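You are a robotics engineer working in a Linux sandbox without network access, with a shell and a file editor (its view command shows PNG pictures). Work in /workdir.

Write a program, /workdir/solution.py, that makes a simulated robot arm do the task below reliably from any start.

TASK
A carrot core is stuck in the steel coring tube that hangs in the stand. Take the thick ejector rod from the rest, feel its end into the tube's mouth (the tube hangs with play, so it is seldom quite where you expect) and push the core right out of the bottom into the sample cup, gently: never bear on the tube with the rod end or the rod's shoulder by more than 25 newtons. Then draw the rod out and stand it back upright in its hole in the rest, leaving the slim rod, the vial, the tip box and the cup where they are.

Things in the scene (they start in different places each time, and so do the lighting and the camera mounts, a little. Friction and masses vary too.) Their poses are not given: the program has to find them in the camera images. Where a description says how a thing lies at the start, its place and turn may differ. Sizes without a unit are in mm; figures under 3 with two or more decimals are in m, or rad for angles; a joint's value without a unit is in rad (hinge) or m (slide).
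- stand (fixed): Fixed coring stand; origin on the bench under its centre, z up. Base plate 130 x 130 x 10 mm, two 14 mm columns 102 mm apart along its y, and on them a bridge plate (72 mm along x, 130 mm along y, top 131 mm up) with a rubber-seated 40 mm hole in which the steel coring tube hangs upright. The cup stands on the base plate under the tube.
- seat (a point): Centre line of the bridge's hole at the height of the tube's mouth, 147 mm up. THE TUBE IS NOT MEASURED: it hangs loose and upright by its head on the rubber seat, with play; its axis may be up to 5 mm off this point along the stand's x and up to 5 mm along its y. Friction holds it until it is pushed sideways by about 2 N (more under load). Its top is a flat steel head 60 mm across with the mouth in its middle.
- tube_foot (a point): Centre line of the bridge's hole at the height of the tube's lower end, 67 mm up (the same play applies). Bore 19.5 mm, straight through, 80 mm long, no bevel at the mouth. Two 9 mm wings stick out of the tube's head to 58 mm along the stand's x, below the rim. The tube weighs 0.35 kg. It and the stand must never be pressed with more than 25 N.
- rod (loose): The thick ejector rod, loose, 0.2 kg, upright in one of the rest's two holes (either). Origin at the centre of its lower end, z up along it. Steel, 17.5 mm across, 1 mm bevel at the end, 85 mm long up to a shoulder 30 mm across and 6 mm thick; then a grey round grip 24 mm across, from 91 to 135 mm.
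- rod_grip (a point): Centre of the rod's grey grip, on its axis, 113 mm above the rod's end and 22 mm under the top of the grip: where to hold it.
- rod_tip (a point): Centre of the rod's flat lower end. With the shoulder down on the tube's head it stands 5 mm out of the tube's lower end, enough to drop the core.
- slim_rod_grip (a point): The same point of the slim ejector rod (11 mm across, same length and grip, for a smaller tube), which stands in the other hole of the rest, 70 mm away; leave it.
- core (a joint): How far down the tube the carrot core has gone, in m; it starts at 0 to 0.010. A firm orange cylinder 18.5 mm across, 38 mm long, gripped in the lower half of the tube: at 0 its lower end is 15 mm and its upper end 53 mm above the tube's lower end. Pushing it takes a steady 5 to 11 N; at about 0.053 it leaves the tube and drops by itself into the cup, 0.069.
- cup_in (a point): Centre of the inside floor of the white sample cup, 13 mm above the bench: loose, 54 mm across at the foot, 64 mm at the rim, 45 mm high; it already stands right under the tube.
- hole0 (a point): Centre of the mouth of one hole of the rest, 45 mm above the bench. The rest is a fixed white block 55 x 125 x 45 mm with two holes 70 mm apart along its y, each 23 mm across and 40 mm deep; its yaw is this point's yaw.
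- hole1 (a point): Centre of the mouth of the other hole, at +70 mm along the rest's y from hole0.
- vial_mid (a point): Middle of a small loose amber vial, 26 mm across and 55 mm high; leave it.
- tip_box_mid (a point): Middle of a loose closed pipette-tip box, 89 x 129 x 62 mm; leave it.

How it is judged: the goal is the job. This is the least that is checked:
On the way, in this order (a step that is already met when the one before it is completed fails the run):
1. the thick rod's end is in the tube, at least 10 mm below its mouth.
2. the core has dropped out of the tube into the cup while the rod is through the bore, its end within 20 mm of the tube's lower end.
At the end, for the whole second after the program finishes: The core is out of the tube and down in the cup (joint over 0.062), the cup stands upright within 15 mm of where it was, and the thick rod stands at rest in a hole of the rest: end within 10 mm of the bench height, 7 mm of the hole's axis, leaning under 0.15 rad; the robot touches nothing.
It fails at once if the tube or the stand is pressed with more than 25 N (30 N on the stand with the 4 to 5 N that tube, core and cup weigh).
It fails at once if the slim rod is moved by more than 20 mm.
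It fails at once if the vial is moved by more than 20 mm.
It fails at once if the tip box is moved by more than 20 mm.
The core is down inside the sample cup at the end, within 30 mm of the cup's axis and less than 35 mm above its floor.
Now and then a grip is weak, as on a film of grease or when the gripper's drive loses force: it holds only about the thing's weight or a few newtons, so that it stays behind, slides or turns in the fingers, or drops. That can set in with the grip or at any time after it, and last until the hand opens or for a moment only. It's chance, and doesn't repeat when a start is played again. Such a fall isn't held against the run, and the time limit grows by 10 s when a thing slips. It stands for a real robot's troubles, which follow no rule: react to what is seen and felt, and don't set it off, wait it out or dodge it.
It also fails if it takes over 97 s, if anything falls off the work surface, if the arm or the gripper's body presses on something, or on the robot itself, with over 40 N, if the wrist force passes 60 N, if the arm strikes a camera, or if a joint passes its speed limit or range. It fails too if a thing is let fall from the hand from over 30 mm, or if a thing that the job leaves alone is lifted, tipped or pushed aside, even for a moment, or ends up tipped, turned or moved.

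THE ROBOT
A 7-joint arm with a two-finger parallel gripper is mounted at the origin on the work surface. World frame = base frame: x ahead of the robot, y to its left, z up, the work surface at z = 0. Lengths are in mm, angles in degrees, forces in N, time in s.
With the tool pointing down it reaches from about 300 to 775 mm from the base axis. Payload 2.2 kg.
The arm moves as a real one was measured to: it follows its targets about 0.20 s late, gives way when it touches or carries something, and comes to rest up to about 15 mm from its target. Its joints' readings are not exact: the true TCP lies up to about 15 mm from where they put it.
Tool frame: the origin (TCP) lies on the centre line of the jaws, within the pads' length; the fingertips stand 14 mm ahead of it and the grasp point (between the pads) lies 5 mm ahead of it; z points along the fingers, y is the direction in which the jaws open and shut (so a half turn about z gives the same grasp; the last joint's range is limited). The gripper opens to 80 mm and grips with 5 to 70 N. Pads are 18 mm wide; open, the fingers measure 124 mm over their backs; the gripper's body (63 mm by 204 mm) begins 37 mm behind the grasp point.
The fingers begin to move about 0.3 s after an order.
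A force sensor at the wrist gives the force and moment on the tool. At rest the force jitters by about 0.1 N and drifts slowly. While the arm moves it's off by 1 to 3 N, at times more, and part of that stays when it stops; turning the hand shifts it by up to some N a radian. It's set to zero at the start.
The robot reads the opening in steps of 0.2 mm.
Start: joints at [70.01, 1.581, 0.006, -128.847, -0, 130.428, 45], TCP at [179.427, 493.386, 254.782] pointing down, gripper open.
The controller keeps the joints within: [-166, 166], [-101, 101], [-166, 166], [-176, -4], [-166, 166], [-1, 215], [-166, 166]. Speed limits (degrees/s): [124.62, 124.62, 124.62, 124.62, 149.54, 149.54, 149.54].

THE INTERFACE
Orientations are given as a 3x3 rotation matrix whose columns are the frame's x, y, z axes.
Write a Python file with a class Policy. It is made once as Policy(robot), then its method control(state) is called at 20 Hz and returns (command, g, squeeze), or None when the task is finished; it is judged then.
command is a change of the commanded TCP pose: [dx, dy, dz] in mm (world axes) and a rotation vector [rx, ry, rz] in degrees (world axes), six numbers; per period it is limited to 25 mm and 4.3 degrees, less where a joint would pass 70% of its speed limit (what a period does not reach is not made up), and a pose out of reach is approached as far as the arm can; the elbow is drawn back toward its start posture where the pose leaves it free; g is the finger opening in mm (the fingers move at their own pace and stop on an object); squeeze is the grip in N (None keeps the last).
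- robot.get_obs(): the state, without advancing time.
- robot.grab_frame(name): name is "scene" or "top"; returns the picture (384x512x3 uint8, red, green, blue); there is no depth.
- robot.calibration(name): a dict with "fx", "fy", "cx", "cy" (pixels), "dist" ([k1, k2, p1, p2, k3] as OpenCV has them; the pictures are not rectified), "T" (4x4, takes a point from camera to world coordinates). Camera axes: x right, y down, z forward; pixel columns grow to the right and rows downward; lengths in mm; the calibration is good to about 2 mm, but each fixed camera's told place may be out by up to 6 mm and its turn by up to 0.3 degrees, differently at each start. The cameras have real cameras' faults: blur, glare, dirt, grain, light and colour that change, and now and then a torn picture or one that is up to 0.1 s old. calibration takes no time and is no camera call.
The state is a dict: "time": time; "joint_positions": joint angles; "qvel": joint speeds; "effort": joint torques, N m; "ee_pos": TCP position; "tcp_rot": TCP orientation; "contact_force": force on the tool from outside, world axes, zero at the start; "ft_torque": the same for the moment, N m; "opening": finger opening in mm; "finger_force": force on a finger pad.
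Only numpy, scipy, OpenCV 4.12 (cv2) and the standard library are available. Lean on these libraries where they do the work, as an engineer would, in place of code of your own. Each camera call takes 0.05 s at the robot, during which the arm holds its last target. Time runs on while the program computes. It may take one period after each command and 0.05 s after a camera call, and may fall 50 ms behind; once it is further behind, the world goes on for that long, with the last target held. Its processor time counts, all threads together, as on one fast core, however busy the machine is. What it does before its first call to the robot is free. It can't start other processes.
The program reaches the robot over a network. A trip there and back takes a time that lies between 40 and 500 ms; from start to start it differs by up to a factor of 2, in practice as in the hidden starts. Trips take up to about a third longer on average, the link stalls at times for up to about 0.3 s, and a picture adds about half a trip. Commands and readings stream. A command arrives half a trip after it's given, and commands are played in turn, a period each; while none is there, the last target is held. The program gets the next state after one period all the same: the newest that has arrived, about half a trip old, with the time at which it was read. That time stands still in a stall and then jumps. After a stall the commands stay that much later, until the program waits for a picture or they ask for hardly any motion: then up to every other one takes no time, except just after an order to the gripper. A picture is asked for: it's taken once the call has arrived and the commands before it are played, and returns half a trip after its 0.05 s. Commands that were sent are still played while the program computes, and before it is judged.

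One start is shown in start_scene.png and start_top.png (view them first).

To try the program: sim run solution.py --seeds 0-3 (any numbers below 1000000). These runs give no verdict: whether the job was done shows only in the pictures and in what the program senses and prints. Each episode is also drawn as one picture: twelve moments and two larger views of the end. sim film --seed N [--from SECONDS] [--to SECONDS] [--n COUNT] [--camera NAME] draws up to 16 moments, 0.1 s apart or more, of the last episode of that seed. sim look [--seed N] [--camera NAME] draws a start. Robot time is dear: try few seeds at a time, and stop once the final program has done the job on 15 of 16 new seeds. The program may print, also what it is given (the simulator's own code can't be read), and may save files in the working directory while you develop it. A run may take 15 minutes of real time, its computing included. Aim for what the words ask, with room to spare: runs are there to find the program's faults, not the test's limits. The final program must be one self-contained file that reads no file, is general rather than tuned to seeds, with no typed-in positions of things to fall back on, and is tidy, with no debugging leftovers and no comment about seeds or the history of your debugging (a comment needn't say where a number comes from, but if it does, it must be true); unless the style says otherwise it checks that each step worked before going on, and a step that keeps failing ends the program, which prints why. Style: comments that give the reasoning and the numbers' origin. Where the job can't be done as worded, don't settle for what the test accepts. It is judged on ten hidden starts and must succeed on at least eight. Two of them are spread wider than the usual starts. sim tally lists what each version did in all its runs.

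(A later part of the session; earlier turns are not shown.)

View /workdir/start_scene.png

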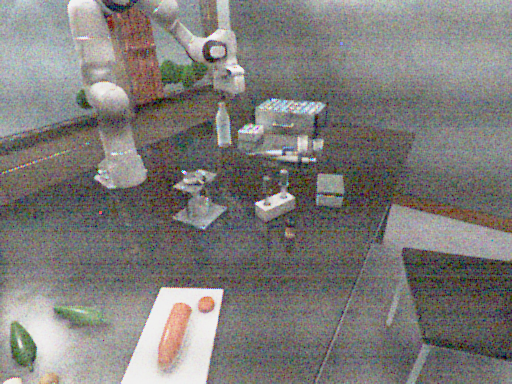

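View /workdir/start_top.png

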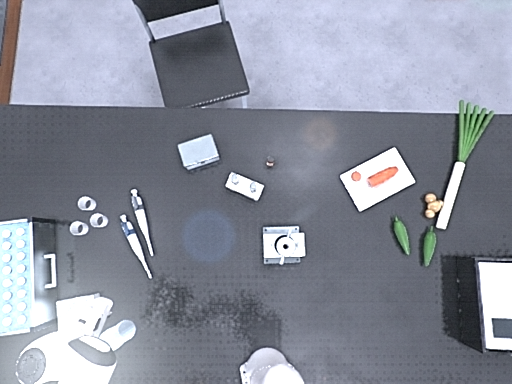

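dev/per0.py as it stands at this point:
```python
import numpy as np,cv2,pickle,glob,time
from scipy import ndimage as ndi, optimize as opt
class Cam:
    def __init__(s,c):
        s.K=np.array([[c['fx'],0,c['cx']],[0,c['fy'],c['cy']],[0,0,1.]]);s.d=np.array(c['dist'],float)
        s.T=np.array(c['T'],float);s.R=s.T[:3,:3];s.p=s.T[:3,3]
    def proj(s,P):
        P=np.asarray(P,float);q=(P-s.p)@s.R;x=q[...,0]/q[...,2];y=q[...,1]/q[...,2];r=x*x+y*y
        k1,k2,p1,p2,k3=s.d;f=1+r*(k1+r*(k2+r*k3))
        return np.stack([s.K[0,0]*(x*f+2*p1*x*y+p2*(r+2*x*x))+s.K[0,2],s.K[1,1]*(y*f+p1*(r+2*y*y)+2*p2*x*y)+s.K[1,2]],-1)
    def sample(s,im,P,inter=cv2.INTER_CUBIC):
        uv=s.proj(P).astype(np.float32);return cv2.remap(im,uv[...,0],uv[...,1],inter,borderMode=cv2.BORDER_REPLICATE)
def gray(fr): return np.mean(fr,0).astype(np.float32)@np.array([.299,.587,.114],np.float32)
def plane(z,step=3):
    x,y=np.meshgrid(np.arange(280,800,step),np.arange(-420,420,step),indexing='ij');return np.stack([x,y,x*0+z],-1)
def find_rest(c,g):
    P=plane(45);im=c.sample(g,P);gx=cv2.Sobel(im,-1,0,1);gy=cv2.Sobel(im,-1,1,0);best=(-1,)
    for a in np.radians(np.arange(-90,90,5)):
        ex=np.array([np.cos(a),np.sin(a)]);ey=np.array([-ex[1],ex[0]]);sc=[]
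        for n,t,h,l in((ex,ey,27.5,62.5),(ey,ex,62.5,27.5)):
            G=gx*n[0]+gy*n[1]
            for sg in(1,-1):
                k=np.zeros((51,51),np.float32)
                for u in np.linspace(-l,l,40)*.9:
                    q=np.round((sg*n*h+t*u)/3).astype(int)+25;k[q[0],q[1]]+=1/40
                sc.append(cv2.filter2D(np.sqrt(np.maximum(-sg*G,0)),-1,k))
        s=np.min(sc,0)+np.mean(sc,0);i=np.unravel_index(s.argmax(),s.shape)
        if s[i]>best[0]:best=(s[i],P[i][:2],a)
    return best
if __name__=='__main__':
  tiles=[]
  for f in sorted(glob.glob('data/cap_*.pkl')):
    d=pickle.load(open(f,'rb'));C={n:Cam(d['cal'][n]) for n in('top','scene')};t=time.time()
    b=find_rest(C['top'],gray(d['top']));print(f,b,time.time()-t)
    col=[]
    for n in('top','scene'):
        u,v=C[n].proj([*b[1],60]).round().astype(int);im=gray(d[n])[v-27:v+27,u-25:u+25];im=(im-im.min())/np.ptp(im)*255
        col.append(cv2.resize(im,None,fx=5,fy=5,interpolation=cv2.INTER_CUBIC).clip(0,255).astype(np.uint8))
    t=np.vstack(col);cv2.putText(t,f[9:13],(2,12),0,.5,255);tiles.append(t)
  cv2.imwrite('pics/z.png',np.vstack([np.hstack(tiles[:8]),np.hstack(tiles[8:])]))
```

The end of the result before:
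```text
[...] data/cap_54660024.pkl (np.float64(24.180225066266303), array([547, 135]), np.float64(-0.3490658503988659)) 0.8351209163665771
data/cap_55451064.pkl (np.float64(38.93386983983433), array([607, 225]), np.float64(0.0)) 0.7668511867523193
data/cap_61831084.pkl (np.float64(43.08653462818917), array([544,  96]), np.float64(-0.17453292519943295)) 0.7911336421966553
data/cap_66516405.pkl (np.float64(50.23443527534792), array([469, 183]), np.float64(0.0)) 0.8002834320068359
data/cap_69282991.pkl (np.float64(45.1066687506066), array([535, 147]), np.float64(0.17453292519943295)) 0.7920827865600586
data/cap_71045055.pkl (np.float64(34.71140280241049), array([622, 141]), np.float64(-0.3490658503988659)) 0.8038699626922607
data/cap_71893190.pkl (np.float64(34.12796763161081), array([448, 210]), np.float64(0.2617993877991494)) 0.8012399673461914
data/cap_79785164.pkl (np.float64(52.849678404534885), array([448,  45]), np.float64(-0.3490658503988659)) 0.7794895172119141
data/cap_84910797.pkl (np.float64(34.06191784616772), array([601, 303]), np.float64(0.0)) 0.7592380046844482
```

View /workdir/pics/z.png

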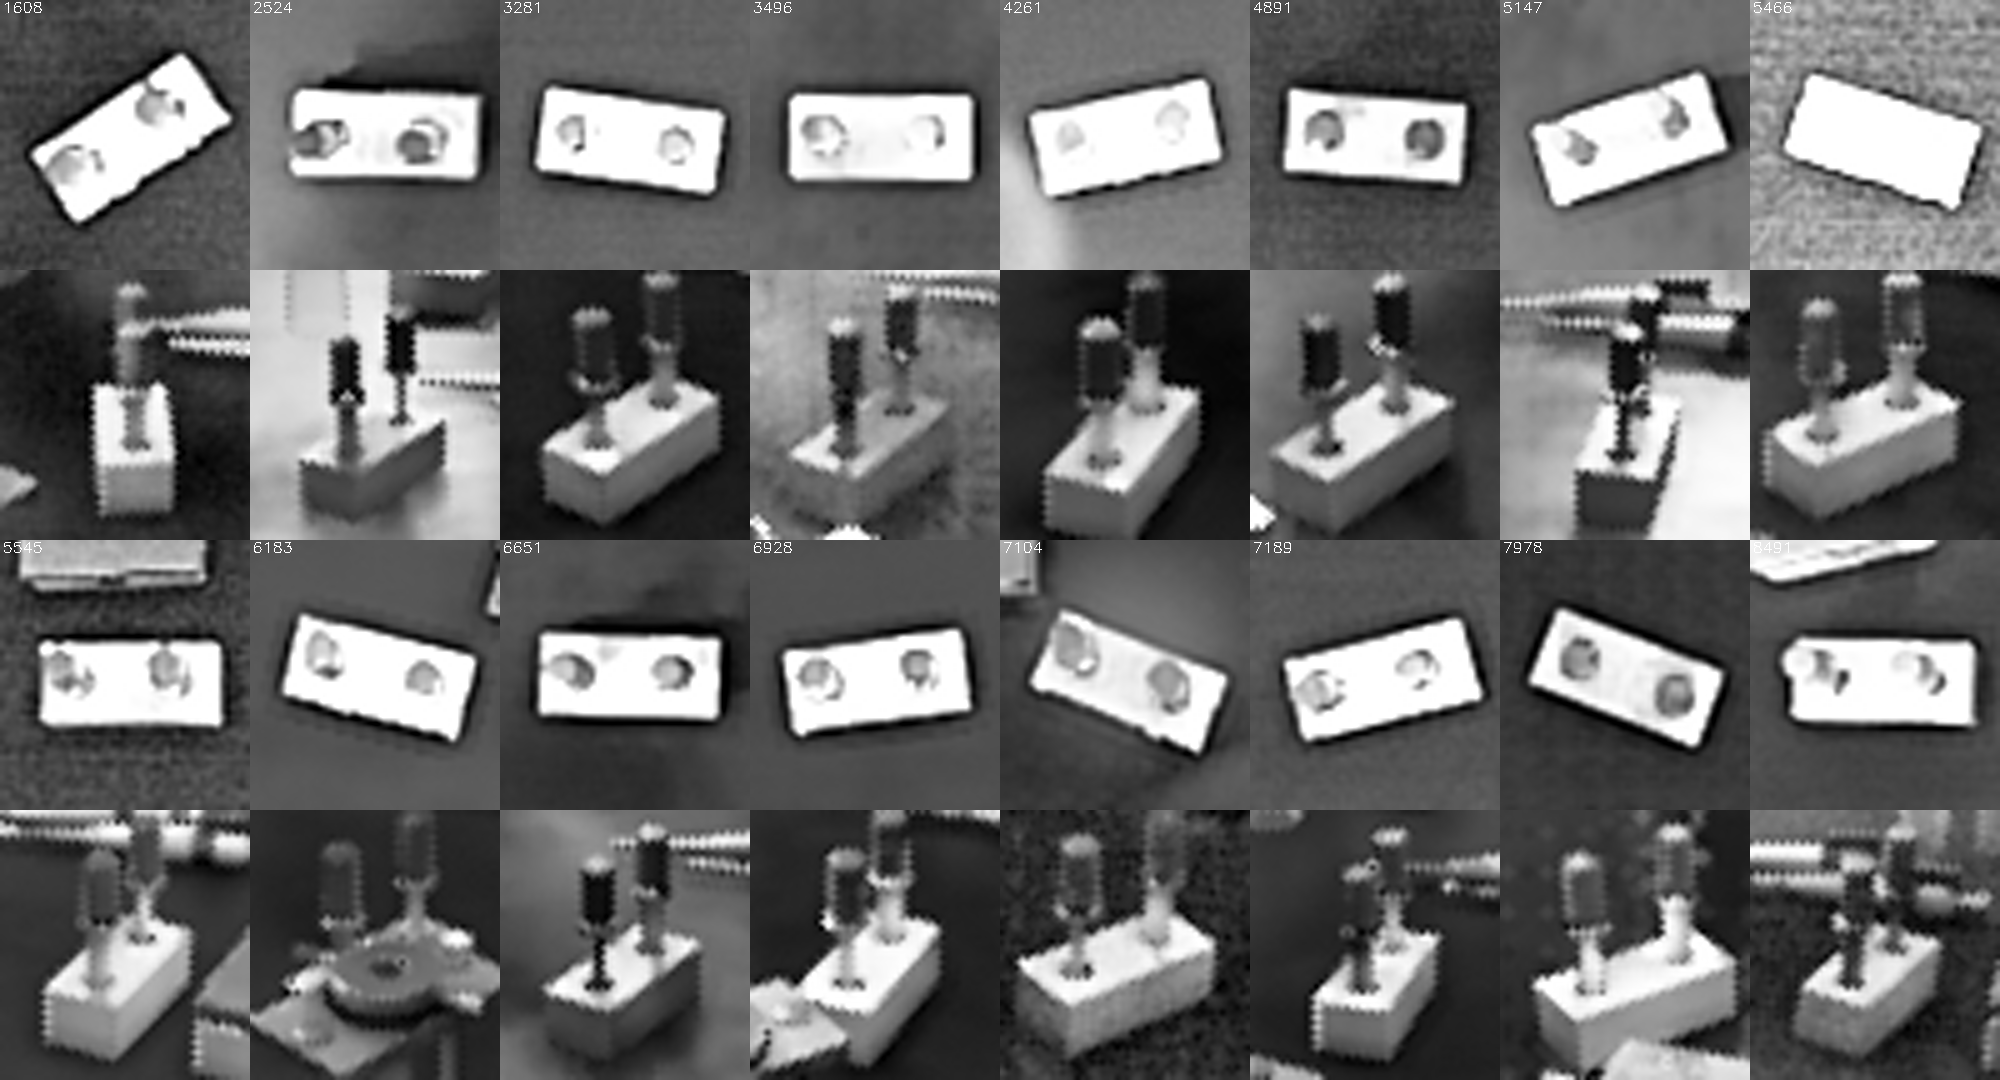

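```bash
cd /workdir; cat > dev/exp1.py <<'E'
import numpy as np, pickle
from scipy.spatial.transform import Rotation as Rot
def down(yaw):
    c,s=np.cos(np.radians(yaw)),np.sin(np.radians(yaw));return np.array([[c,s,0],[s,-c,0],[0,0,-1.]])
class Policy:
    def __init__(s, robot):
        s.r=robot; s.gen=None; s.log=[]; s.fr=[];s.g=80
    def control(s, st):
        s.st=st
        if s.gen is None:
            s.p=st['ee_pos'].copy();s.R=st['tcp_rot'].copy();s.gen=s.run()
        try: c=next(s.gen)
        except StopIteration:
            cal={n:s.r.calibration(n) for n in('scene','top')}
            pickle.dump(dict(log=s.log,fr=s.fr,cal=cal),open('/workdir/data/e1_%d.pkl'%(cal['top']['T'][0,3]*100),'wb'));return None
        s.log.append((dict(st),s.p.copy(),s.R.copy()))
        return c,s.g,40
    def move(s,p,R,T):
        n=int(T*20);p0=s.p.copy();rv=Rot.from_matrix(R@s.R.T).as_rotvec();u0=0
        for i in range(1,n+1):
            u=i/n;u=u*u*(3-2*u);d=(np.array(p)-p0)*(u-u0);r=rv*(u-u0);u0=u
            s.p=s.p+d;s.R=Rot.from_rotvec(r).as_matrix()@s.R
            yield [*d,*np.degrees(r)]
    def wait(s,T):
        for i in range(int(T*20)): yield [0]*6
    def snap(s,tag):
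        s.fr.append((tag,{n:[s.r.grab_frame(n) for i in range(2)] for n in('scene','top')},s.r.get_obs()))
    def run(s):
        s.snap('start')
        yield from s.move([300,400,300],s.R,1)
        for p,yaw in(([500,150,240],0),([500,-120,240],35)):
            yield from s.move(p,down(yaw),2);yield from s.wait(1.5)
            s.snap('open');s.g=0;yield from s.wait(1.5);s.snap('shut');s.g=80
        for ax in range(3):
            for sg in(1,-1,-1,1):
                p=s.p.copy();p[ax]+=8*sg
                yield from s.move(p,s.R,1);yield from s.wait(.6)
E
sim run dev/exp1.py --seeds 0-1; ls data
```

```text
seed 0: ran (34.55 s)
  peaks (forces smoothed over 0.04 s; joint_speed as a share of its limit): {'wrist_N': 1.14, 'joint_speed': 0.33}
seed 1: ran (34.95 s)
  peaks (forces smoothed over 0.04 s; joint_speed as a share of its limit): {'wrist_N': 1.13, 'joint_speed': 0.33}
seed 0 drawn, picture: /workdir/pics/film_18_0.png
seed 1 drawn, picture: /workdir/pics/film_18_1.png
2 run
cap_16081363.pkl
cap_25246144.pkl
cap_32813011.pkl
cap_34963897.pkl
cap_42616245.pkl
cap_48918481.pkl
cap_51476141.pkl
cap_54660024.pkl
cap_55451064.pkl
cap_61831084.pkl
cap_66516405.pkl
cap_69282991.pkl
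cap_71045055.pkl
cap_71893190.pkl
cap_79785164.pkl
cap_84910797.pkl
e1_42930.pkl
e1_44770.pkl
```

```bash
cd /workdir; cat > dev/plot.py <<'E'
import numpy as np,cv2
def plot(panels,t,name,W=1800,H=210,marks=()):
    out=[]
    for title,Y in panels:
        Y=np.asarray(Y,float).reshape(len(t),-1);im=np.full((H,W,3),255,np.uint8);lo,hi=Y.min(),Y.max()+1e-6
        X=lambda a:(50+(a-t[0])/(t[-1]-t[0])*(W-60));V=lambda a:H-10-(a-lo)/(hi-lo)*(H-25)
        st=10**np.floor(np.log10((hi-lo)/2));st*=1 if (hi-lo)/st<10 else 2
        for v in np.arange(np.ceil(lo/st)*st,hi,st):
            cv2.line(im,(50,int(V(v))),(W,int(V(v))),(225,)*3);cv2.putText(im,'%.4g'%round(v,6),(0,int(V(v))+4),0,.4,0)
        for s in np.arange(np.ceil(t[0]),t[-1],1 if t[-1]-t[0]<45 else 2):
            cv2.line(im,(int(X(s)),0),(int(X(s)),H),(225,)*3);cv2.putText(im,'%d'%s,(int(X(s)),H-2),0,.35,0)
        for k in range(Y.shape[1]):
            cv2.polylines(im,[np.c_[X(t),V(Y[:,k])].astype(np.int32)],False,[(0,0,255),(0,160,0),(255,0,0),(0,0,0),(200,0,200),(0,180,220),(128,128,128)][k],1,cv2.LINE_AA)
        cv2.putText(im,title,(55,12),0,.5,0);out.append(im)
    cv2.imwrite(name,np.vstack(out))
E
cat > dev/a1.py <<'E'
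import sys;sys.path.insert(0,'dev')
from plot import *;from per0 import *
from scipy.spatial.transform import Rotation as Rot
P=[];rows=[]
for k,f in enumerate(sorted(glob.glob('data/e1_*'))):
    d=pickle.load(open(f,'rb'));L=d['log'];g=lambda k:np.array([l[0][k] for l in L]);t=g('time');c=np.array([l[1] for l in L])
    re=np.degrees([Rot.from_matrix(l[0]['tcp_rot']@l[2].T).as_rotvec() for l in L])
    m=t>14
    plot([('err',np.clip(g('ee_pos')-c,-15,15)),('roterr',re.clip(-3,3)),('F',g('contact_force')),('M',g('ft_torque')),('pos',np.clip(np.c_[g('ee_pos')-c[-1],c-c[-1]],-20,20)),('open',g('opening'))],t,f'pics/p{k}.png')
    row=[];row2=[]
    for tag,fr,st in d['fr'][1:]:
        for n,r in(('scene',row),('top',row2)):
            C=Cam(d['cal'][n]);uv=C.proj(st['ee_pos']);u,v=uv.round().astype(int)
            im=cv2.resize(np.mean(fr[n],0).astype(np.uint8)[v-55:v+35,u-50:u+50,::-1],None,fx=5,fy=5,interpolation=cv2.INTER_CUBIC)
            cv2.circle(im,tuple(((uv-[u-50,v-55])*5+2).astype(int)),3,(0,0,255));r.append(im)
    rows+=[np.hstack(row),np.hstack(row2)]
cv2.imwrite('pics/z.png',np.vstack(rows))
E
python3 dev/a1.py
```

View /workdir/pics/z.png

View /workdir/pics/p0.png

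View /workdir/pics/p1.png

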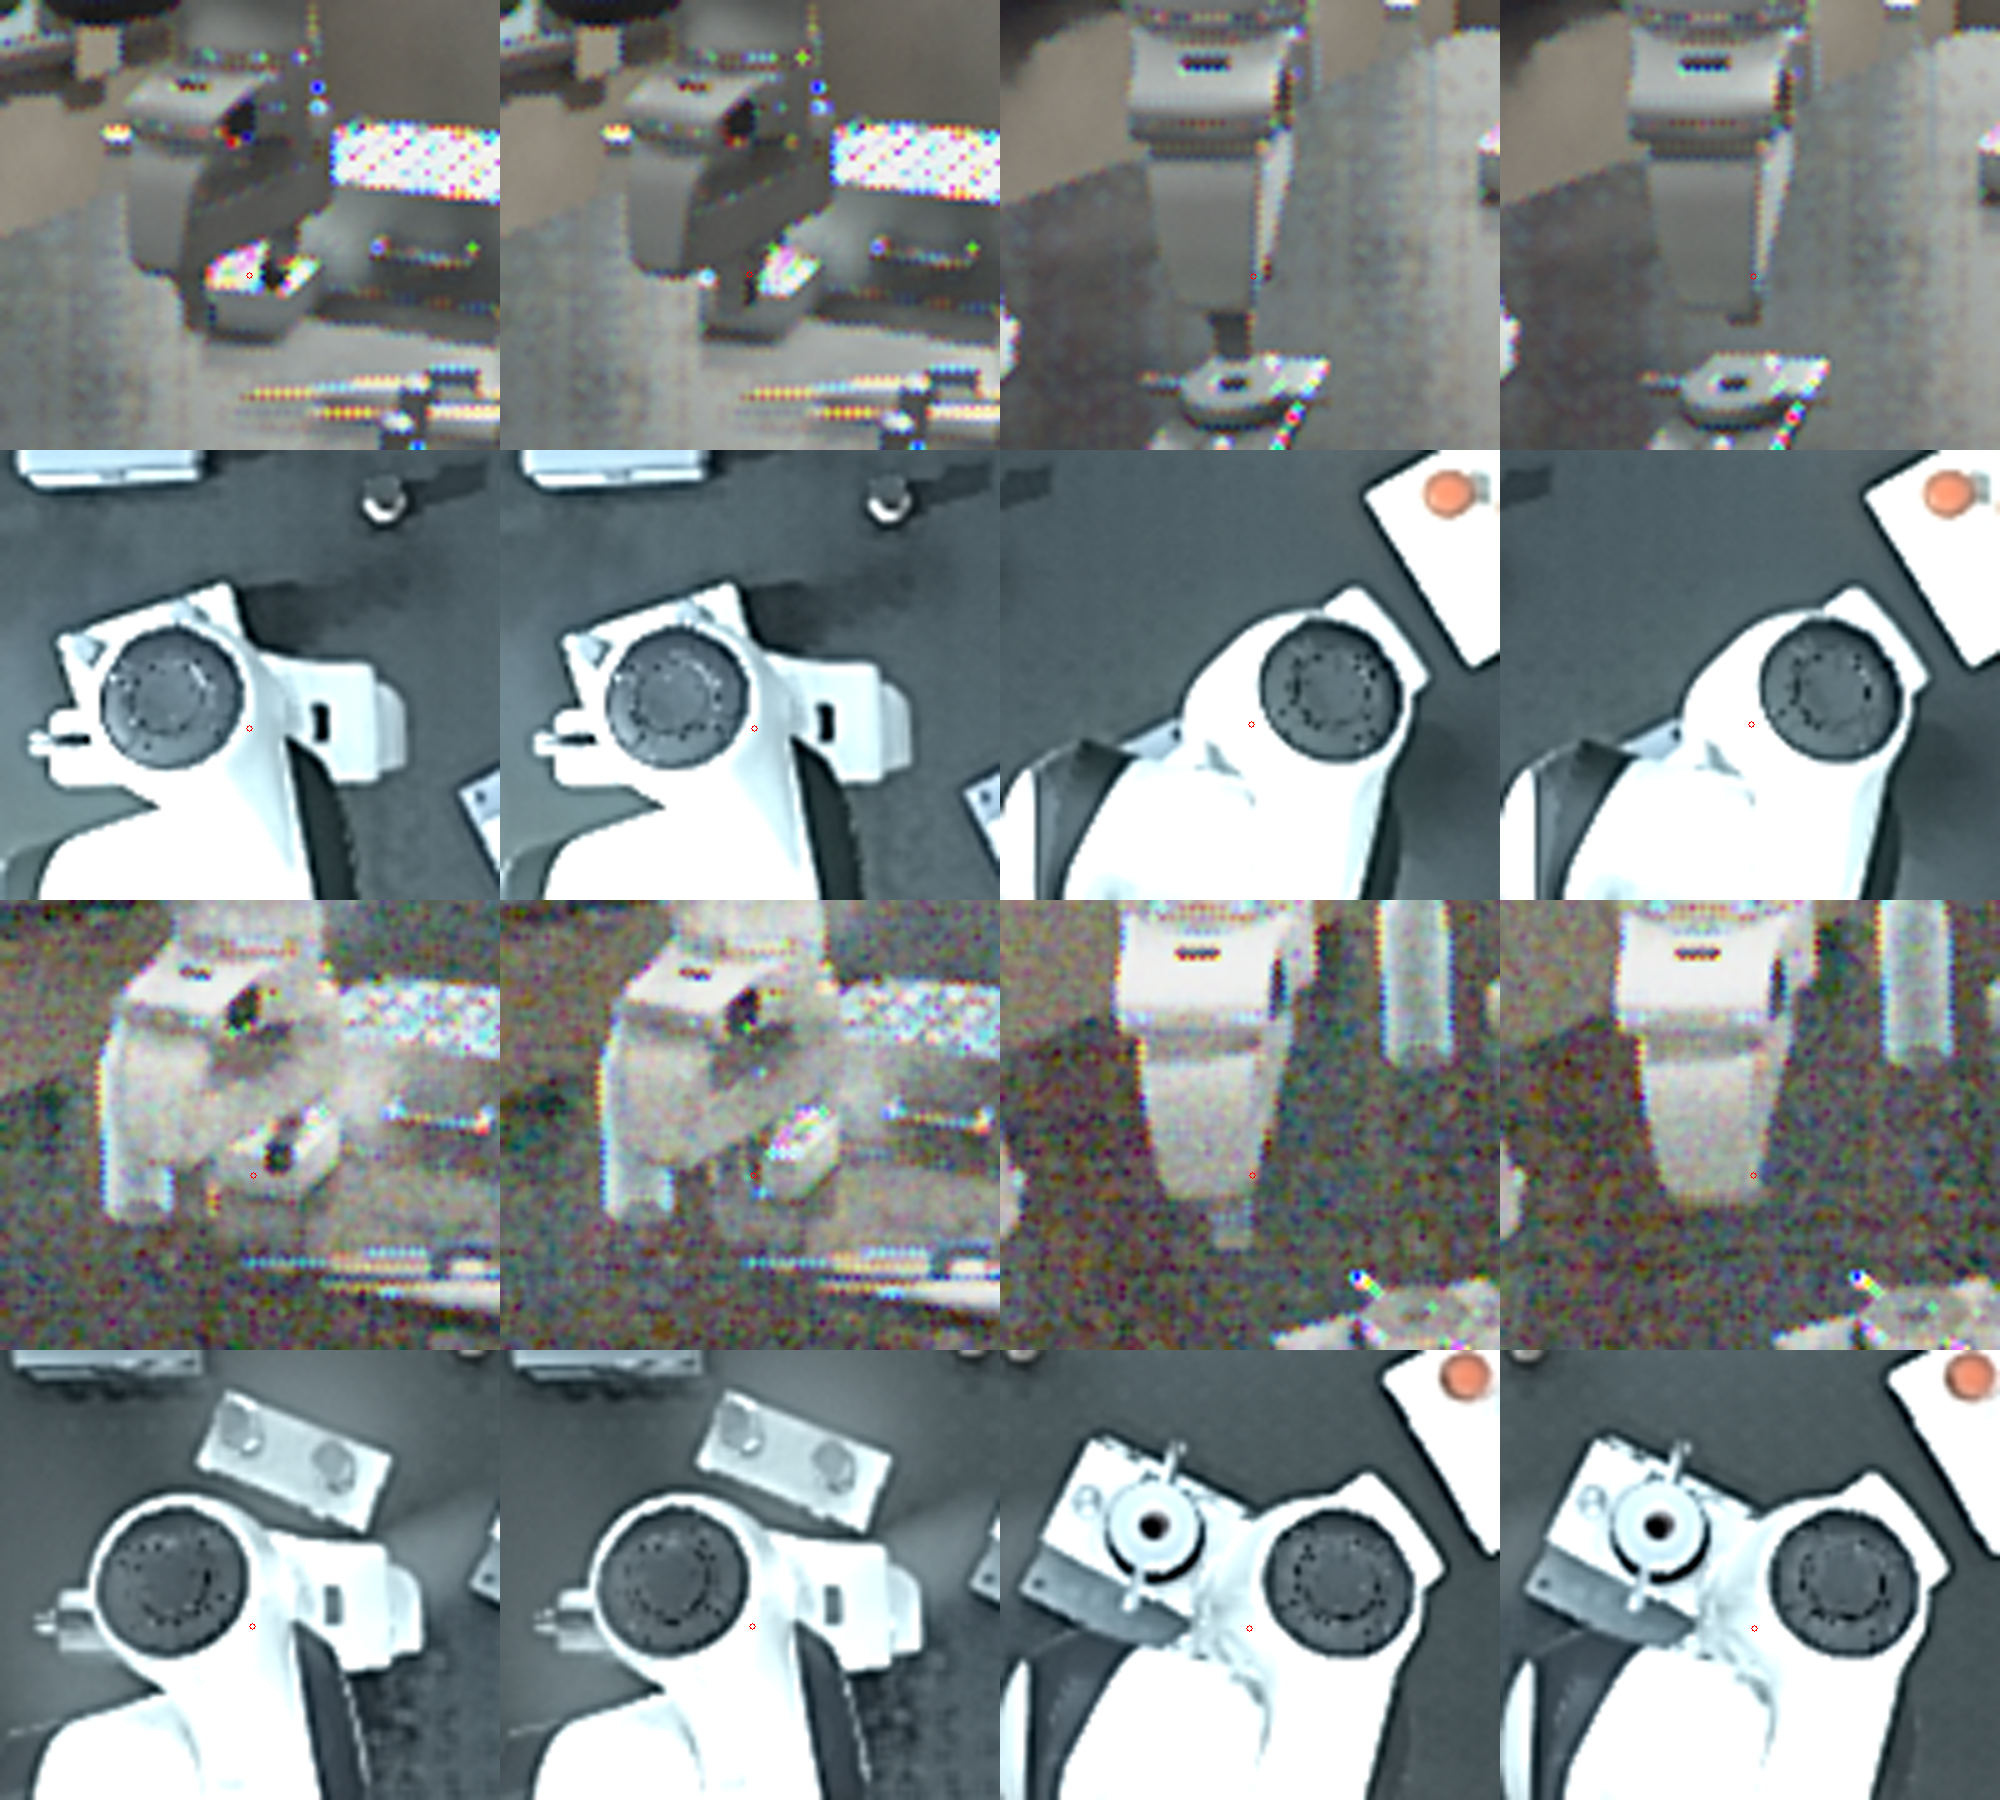

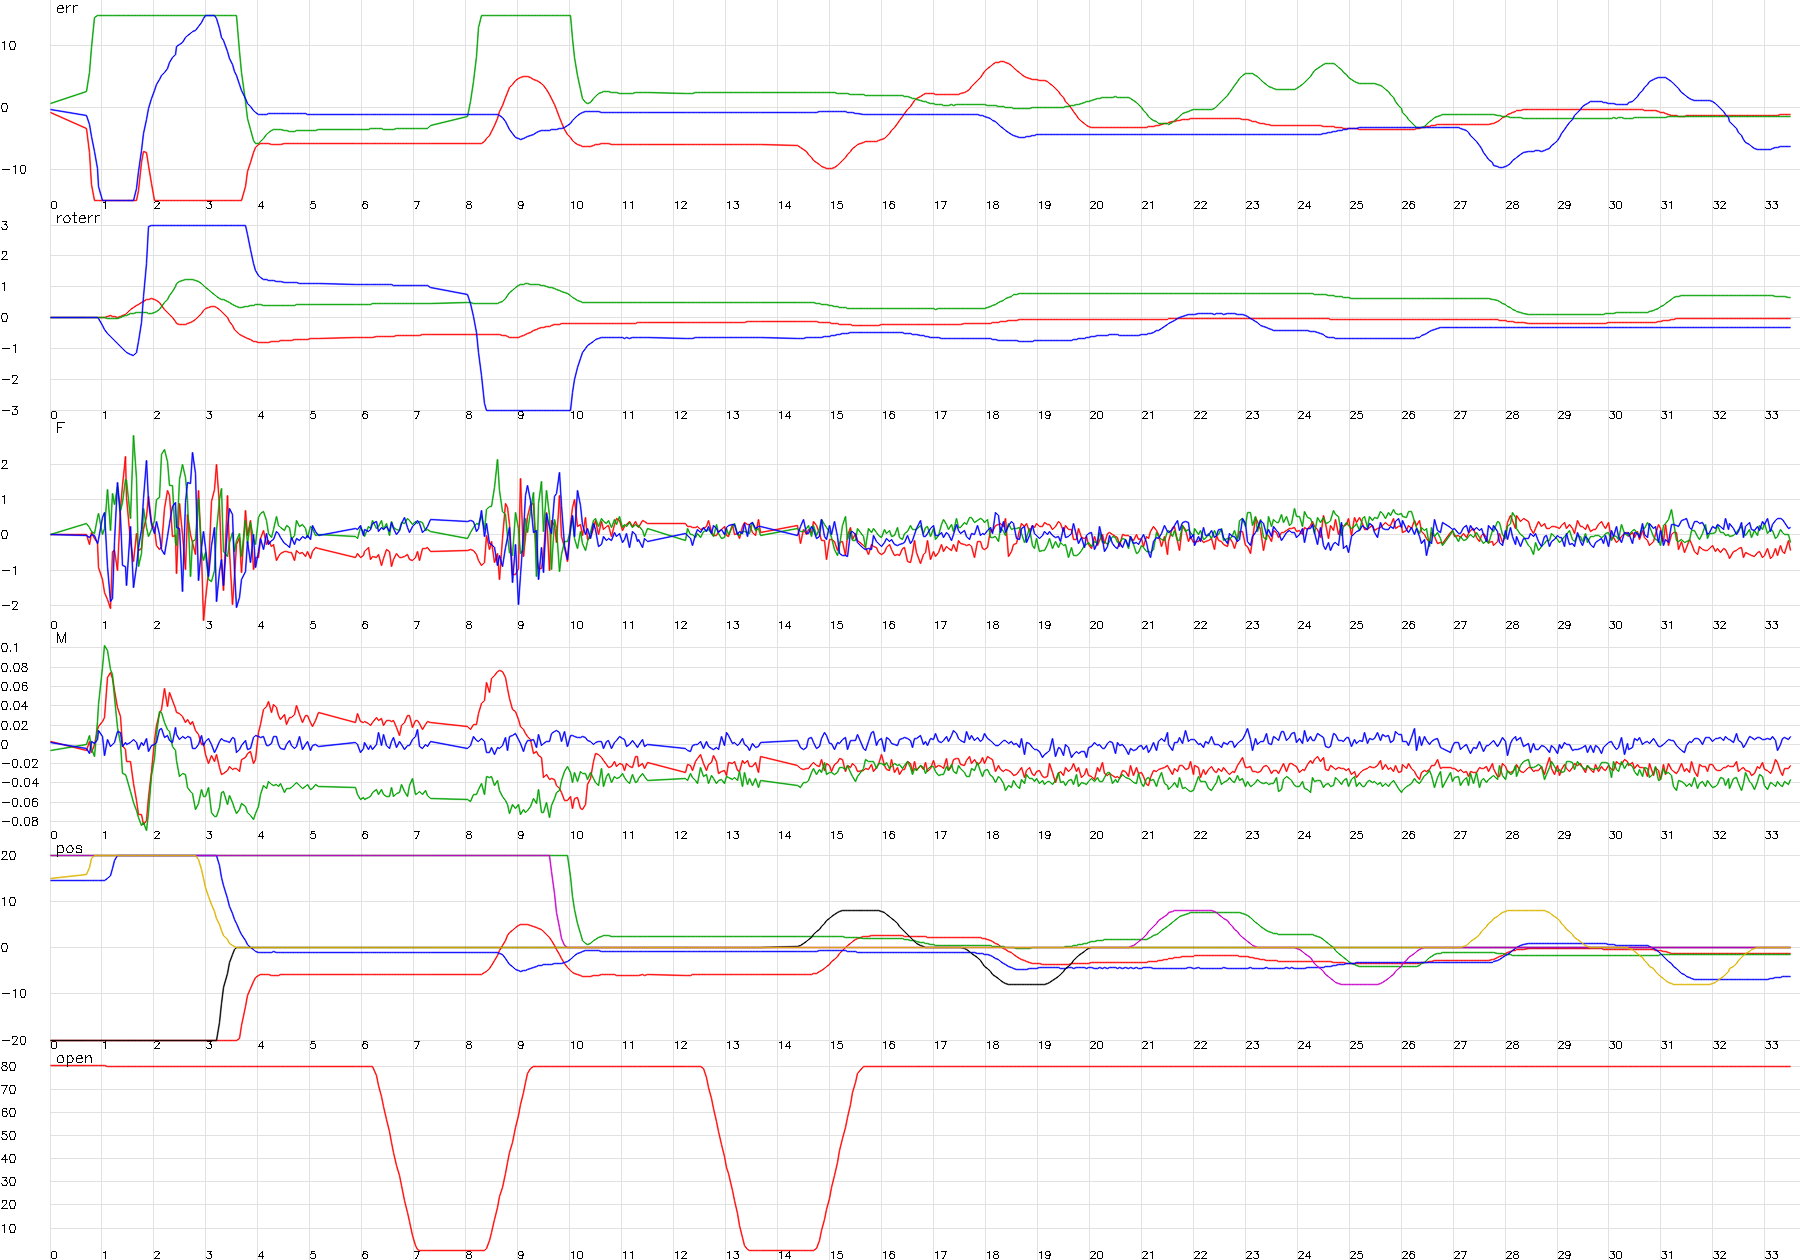

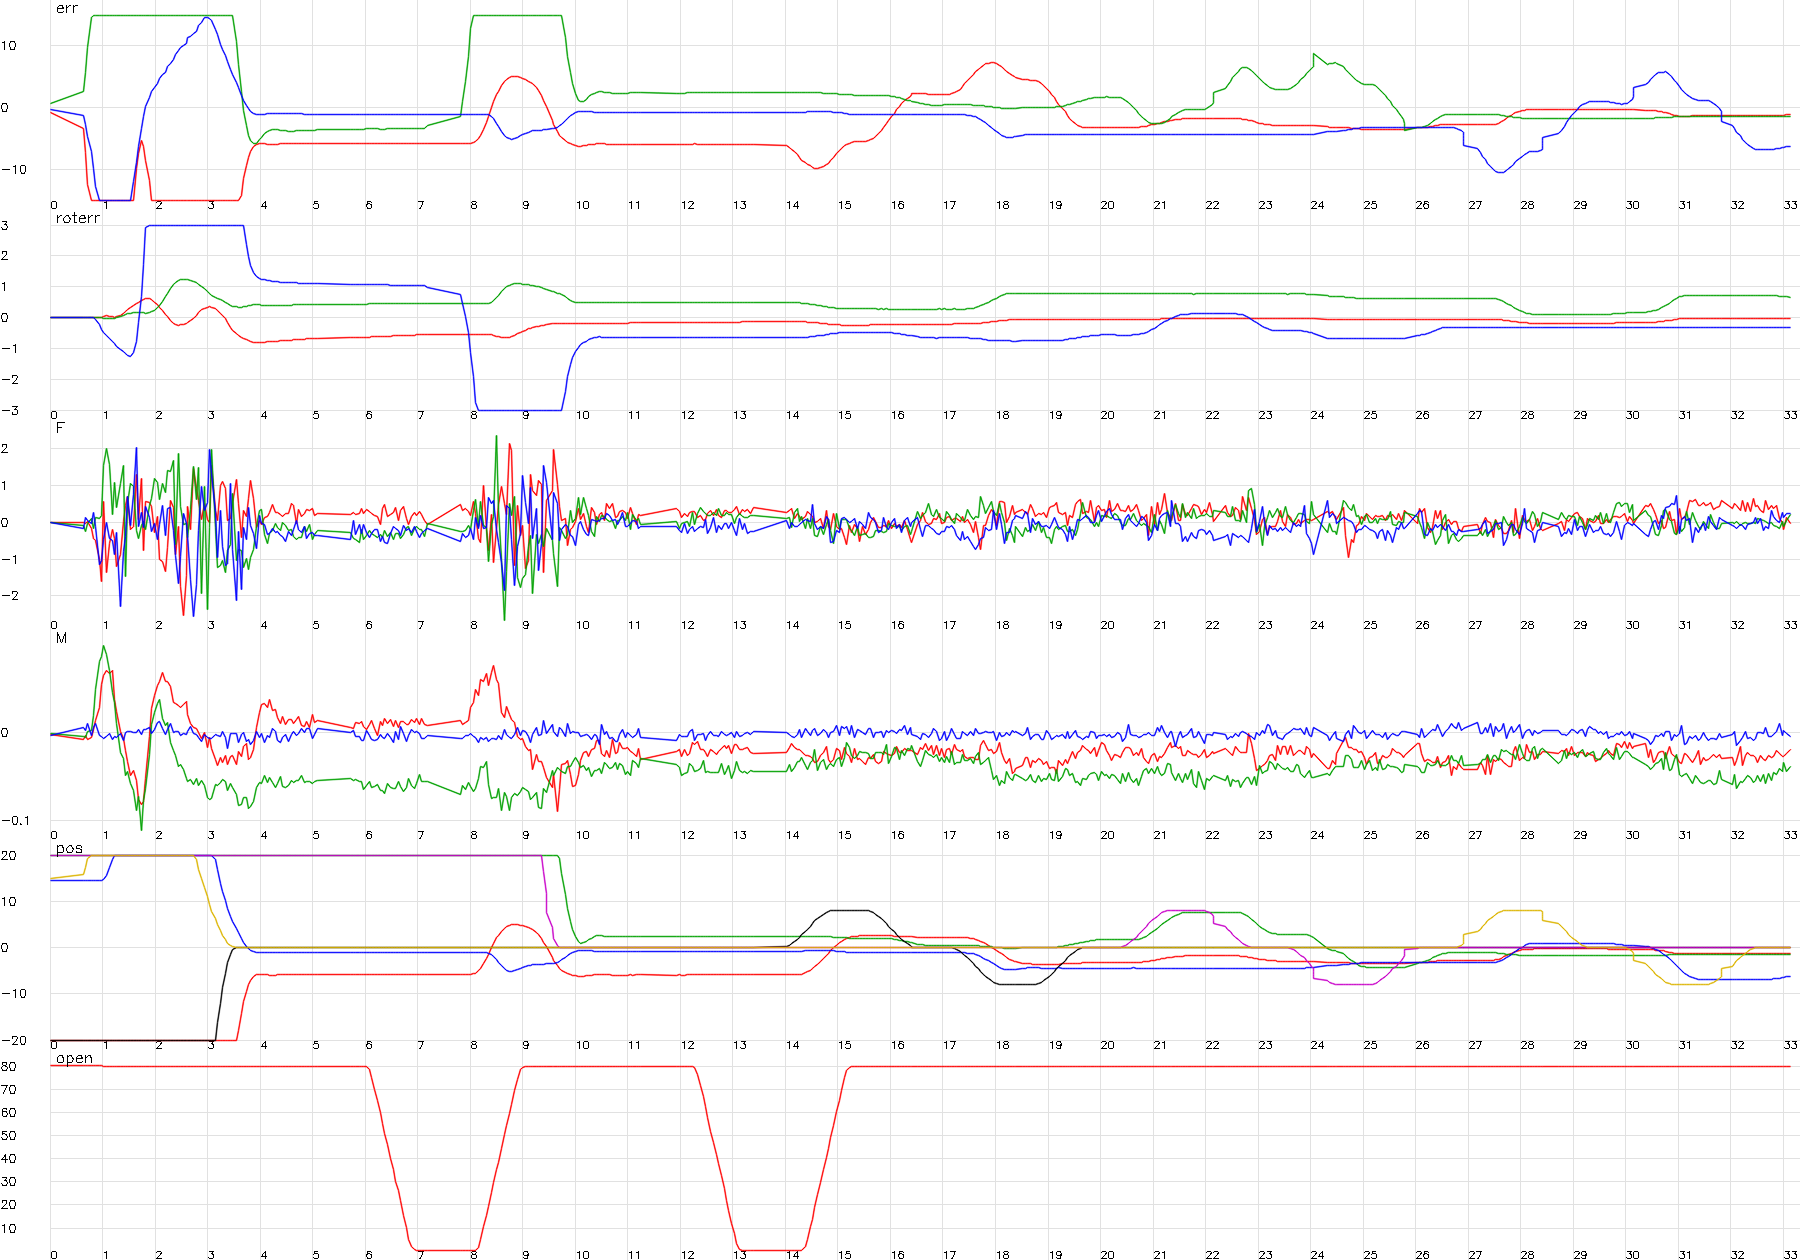

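```bash
cd /workdir; cat > dev/kin.py <<'E'
import numpy as np
from scipy.spatial.transform import Rotation as Rot
DH=[(0,333,0),(0,0,-90),(0,316,90),(82.5,0,90),(-82.5,384,-90),(0,0,90),(88,0,90)]
def frames(q):
    T=np.eye(4);o=[]
    for (a,d,al),t in zip(DH,q):
        ca,sa=np.cos(np.radians(al)),np.sin(np.radians(al));c,s=np.cos(t),np.sin(t)
        T=T@np.array([[c,-s,0,a],[s*ca,c*ca,-sa,-d*sa],[s*sa,c*sa,ca,d*ca],[0,0,0,1]]);o.append(T)
    return o
def jac(q,p):
    F=frames(q);return np.array([np.r_[np.cross(T[:3,2],p-T[:3,3]),T[:3,2]] for T in F]).T
E
cat > dev/a2.py <<'E'
import sys;sys.path.insert(0,'dev')
from plot import *;from per0 import *;from kin import *
np.set_printoptions(precision=3,suppress=True,linewidth=150)
d=pickle.load(open(sorted(glob.glob('data/e1_*'))[0],'rb'));L=d['log'];g=lambda k:np.array([l[0][k] for l in L]);t=g('time');c=np.array([l[1] for l in L])
q=np.radians(g('joint_positions'))
for i in(0,100,300):
    T=frames(q[i])[-1];print(T[:3,:3].T@(g('ee_pos')[i]-T[:3,3]),Rot.from_matrix(T[:3,:3].T@g('tcp_rot')[i]).as_rotvec(degrees=True),np.degrees(q[i]))
E=np.array([np.linalg.pinv(jac(qq,l[0]['ee_pos'])/np.r_[1000,1000,1000,1,1,1][:,None])@np.r_[(l[1]-l[0]['ee_pos'])/1000,Rot.from_matrix(l[2]@l[0]['tcp_rot'].T).as_rotvec()] for qq,l in zip(q,L)])
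m=t>11;e=g('effort')
plot([('dq',np.degrees(q[m]-q[m][0])),('err',np.degrees(E[m])),('eff',e[m]-e[m][0]),('qvel',g('qvel')[m])],t[m],'pics/p0.png',H=330)
E
python3 dev/a2.py
```

View /workdir/pics/p0.png

```text
[ -0.   -0.  205.6] [  0.  -0. -45.] [  70.01     1.588    0.006 -128.874    0.     130.42    45.   ]
[ -0.   -0.  205.6] [  0.  -0. -45.] [  25.68     1.764   -9.065 -131.159   -0.272  132.301   60.734]
[ -0.   -0.  205.6] [  0.   0. -45.] [ -11.5      1.716   -1.928 -131.595   -0.273  132.789   -2.494]
```

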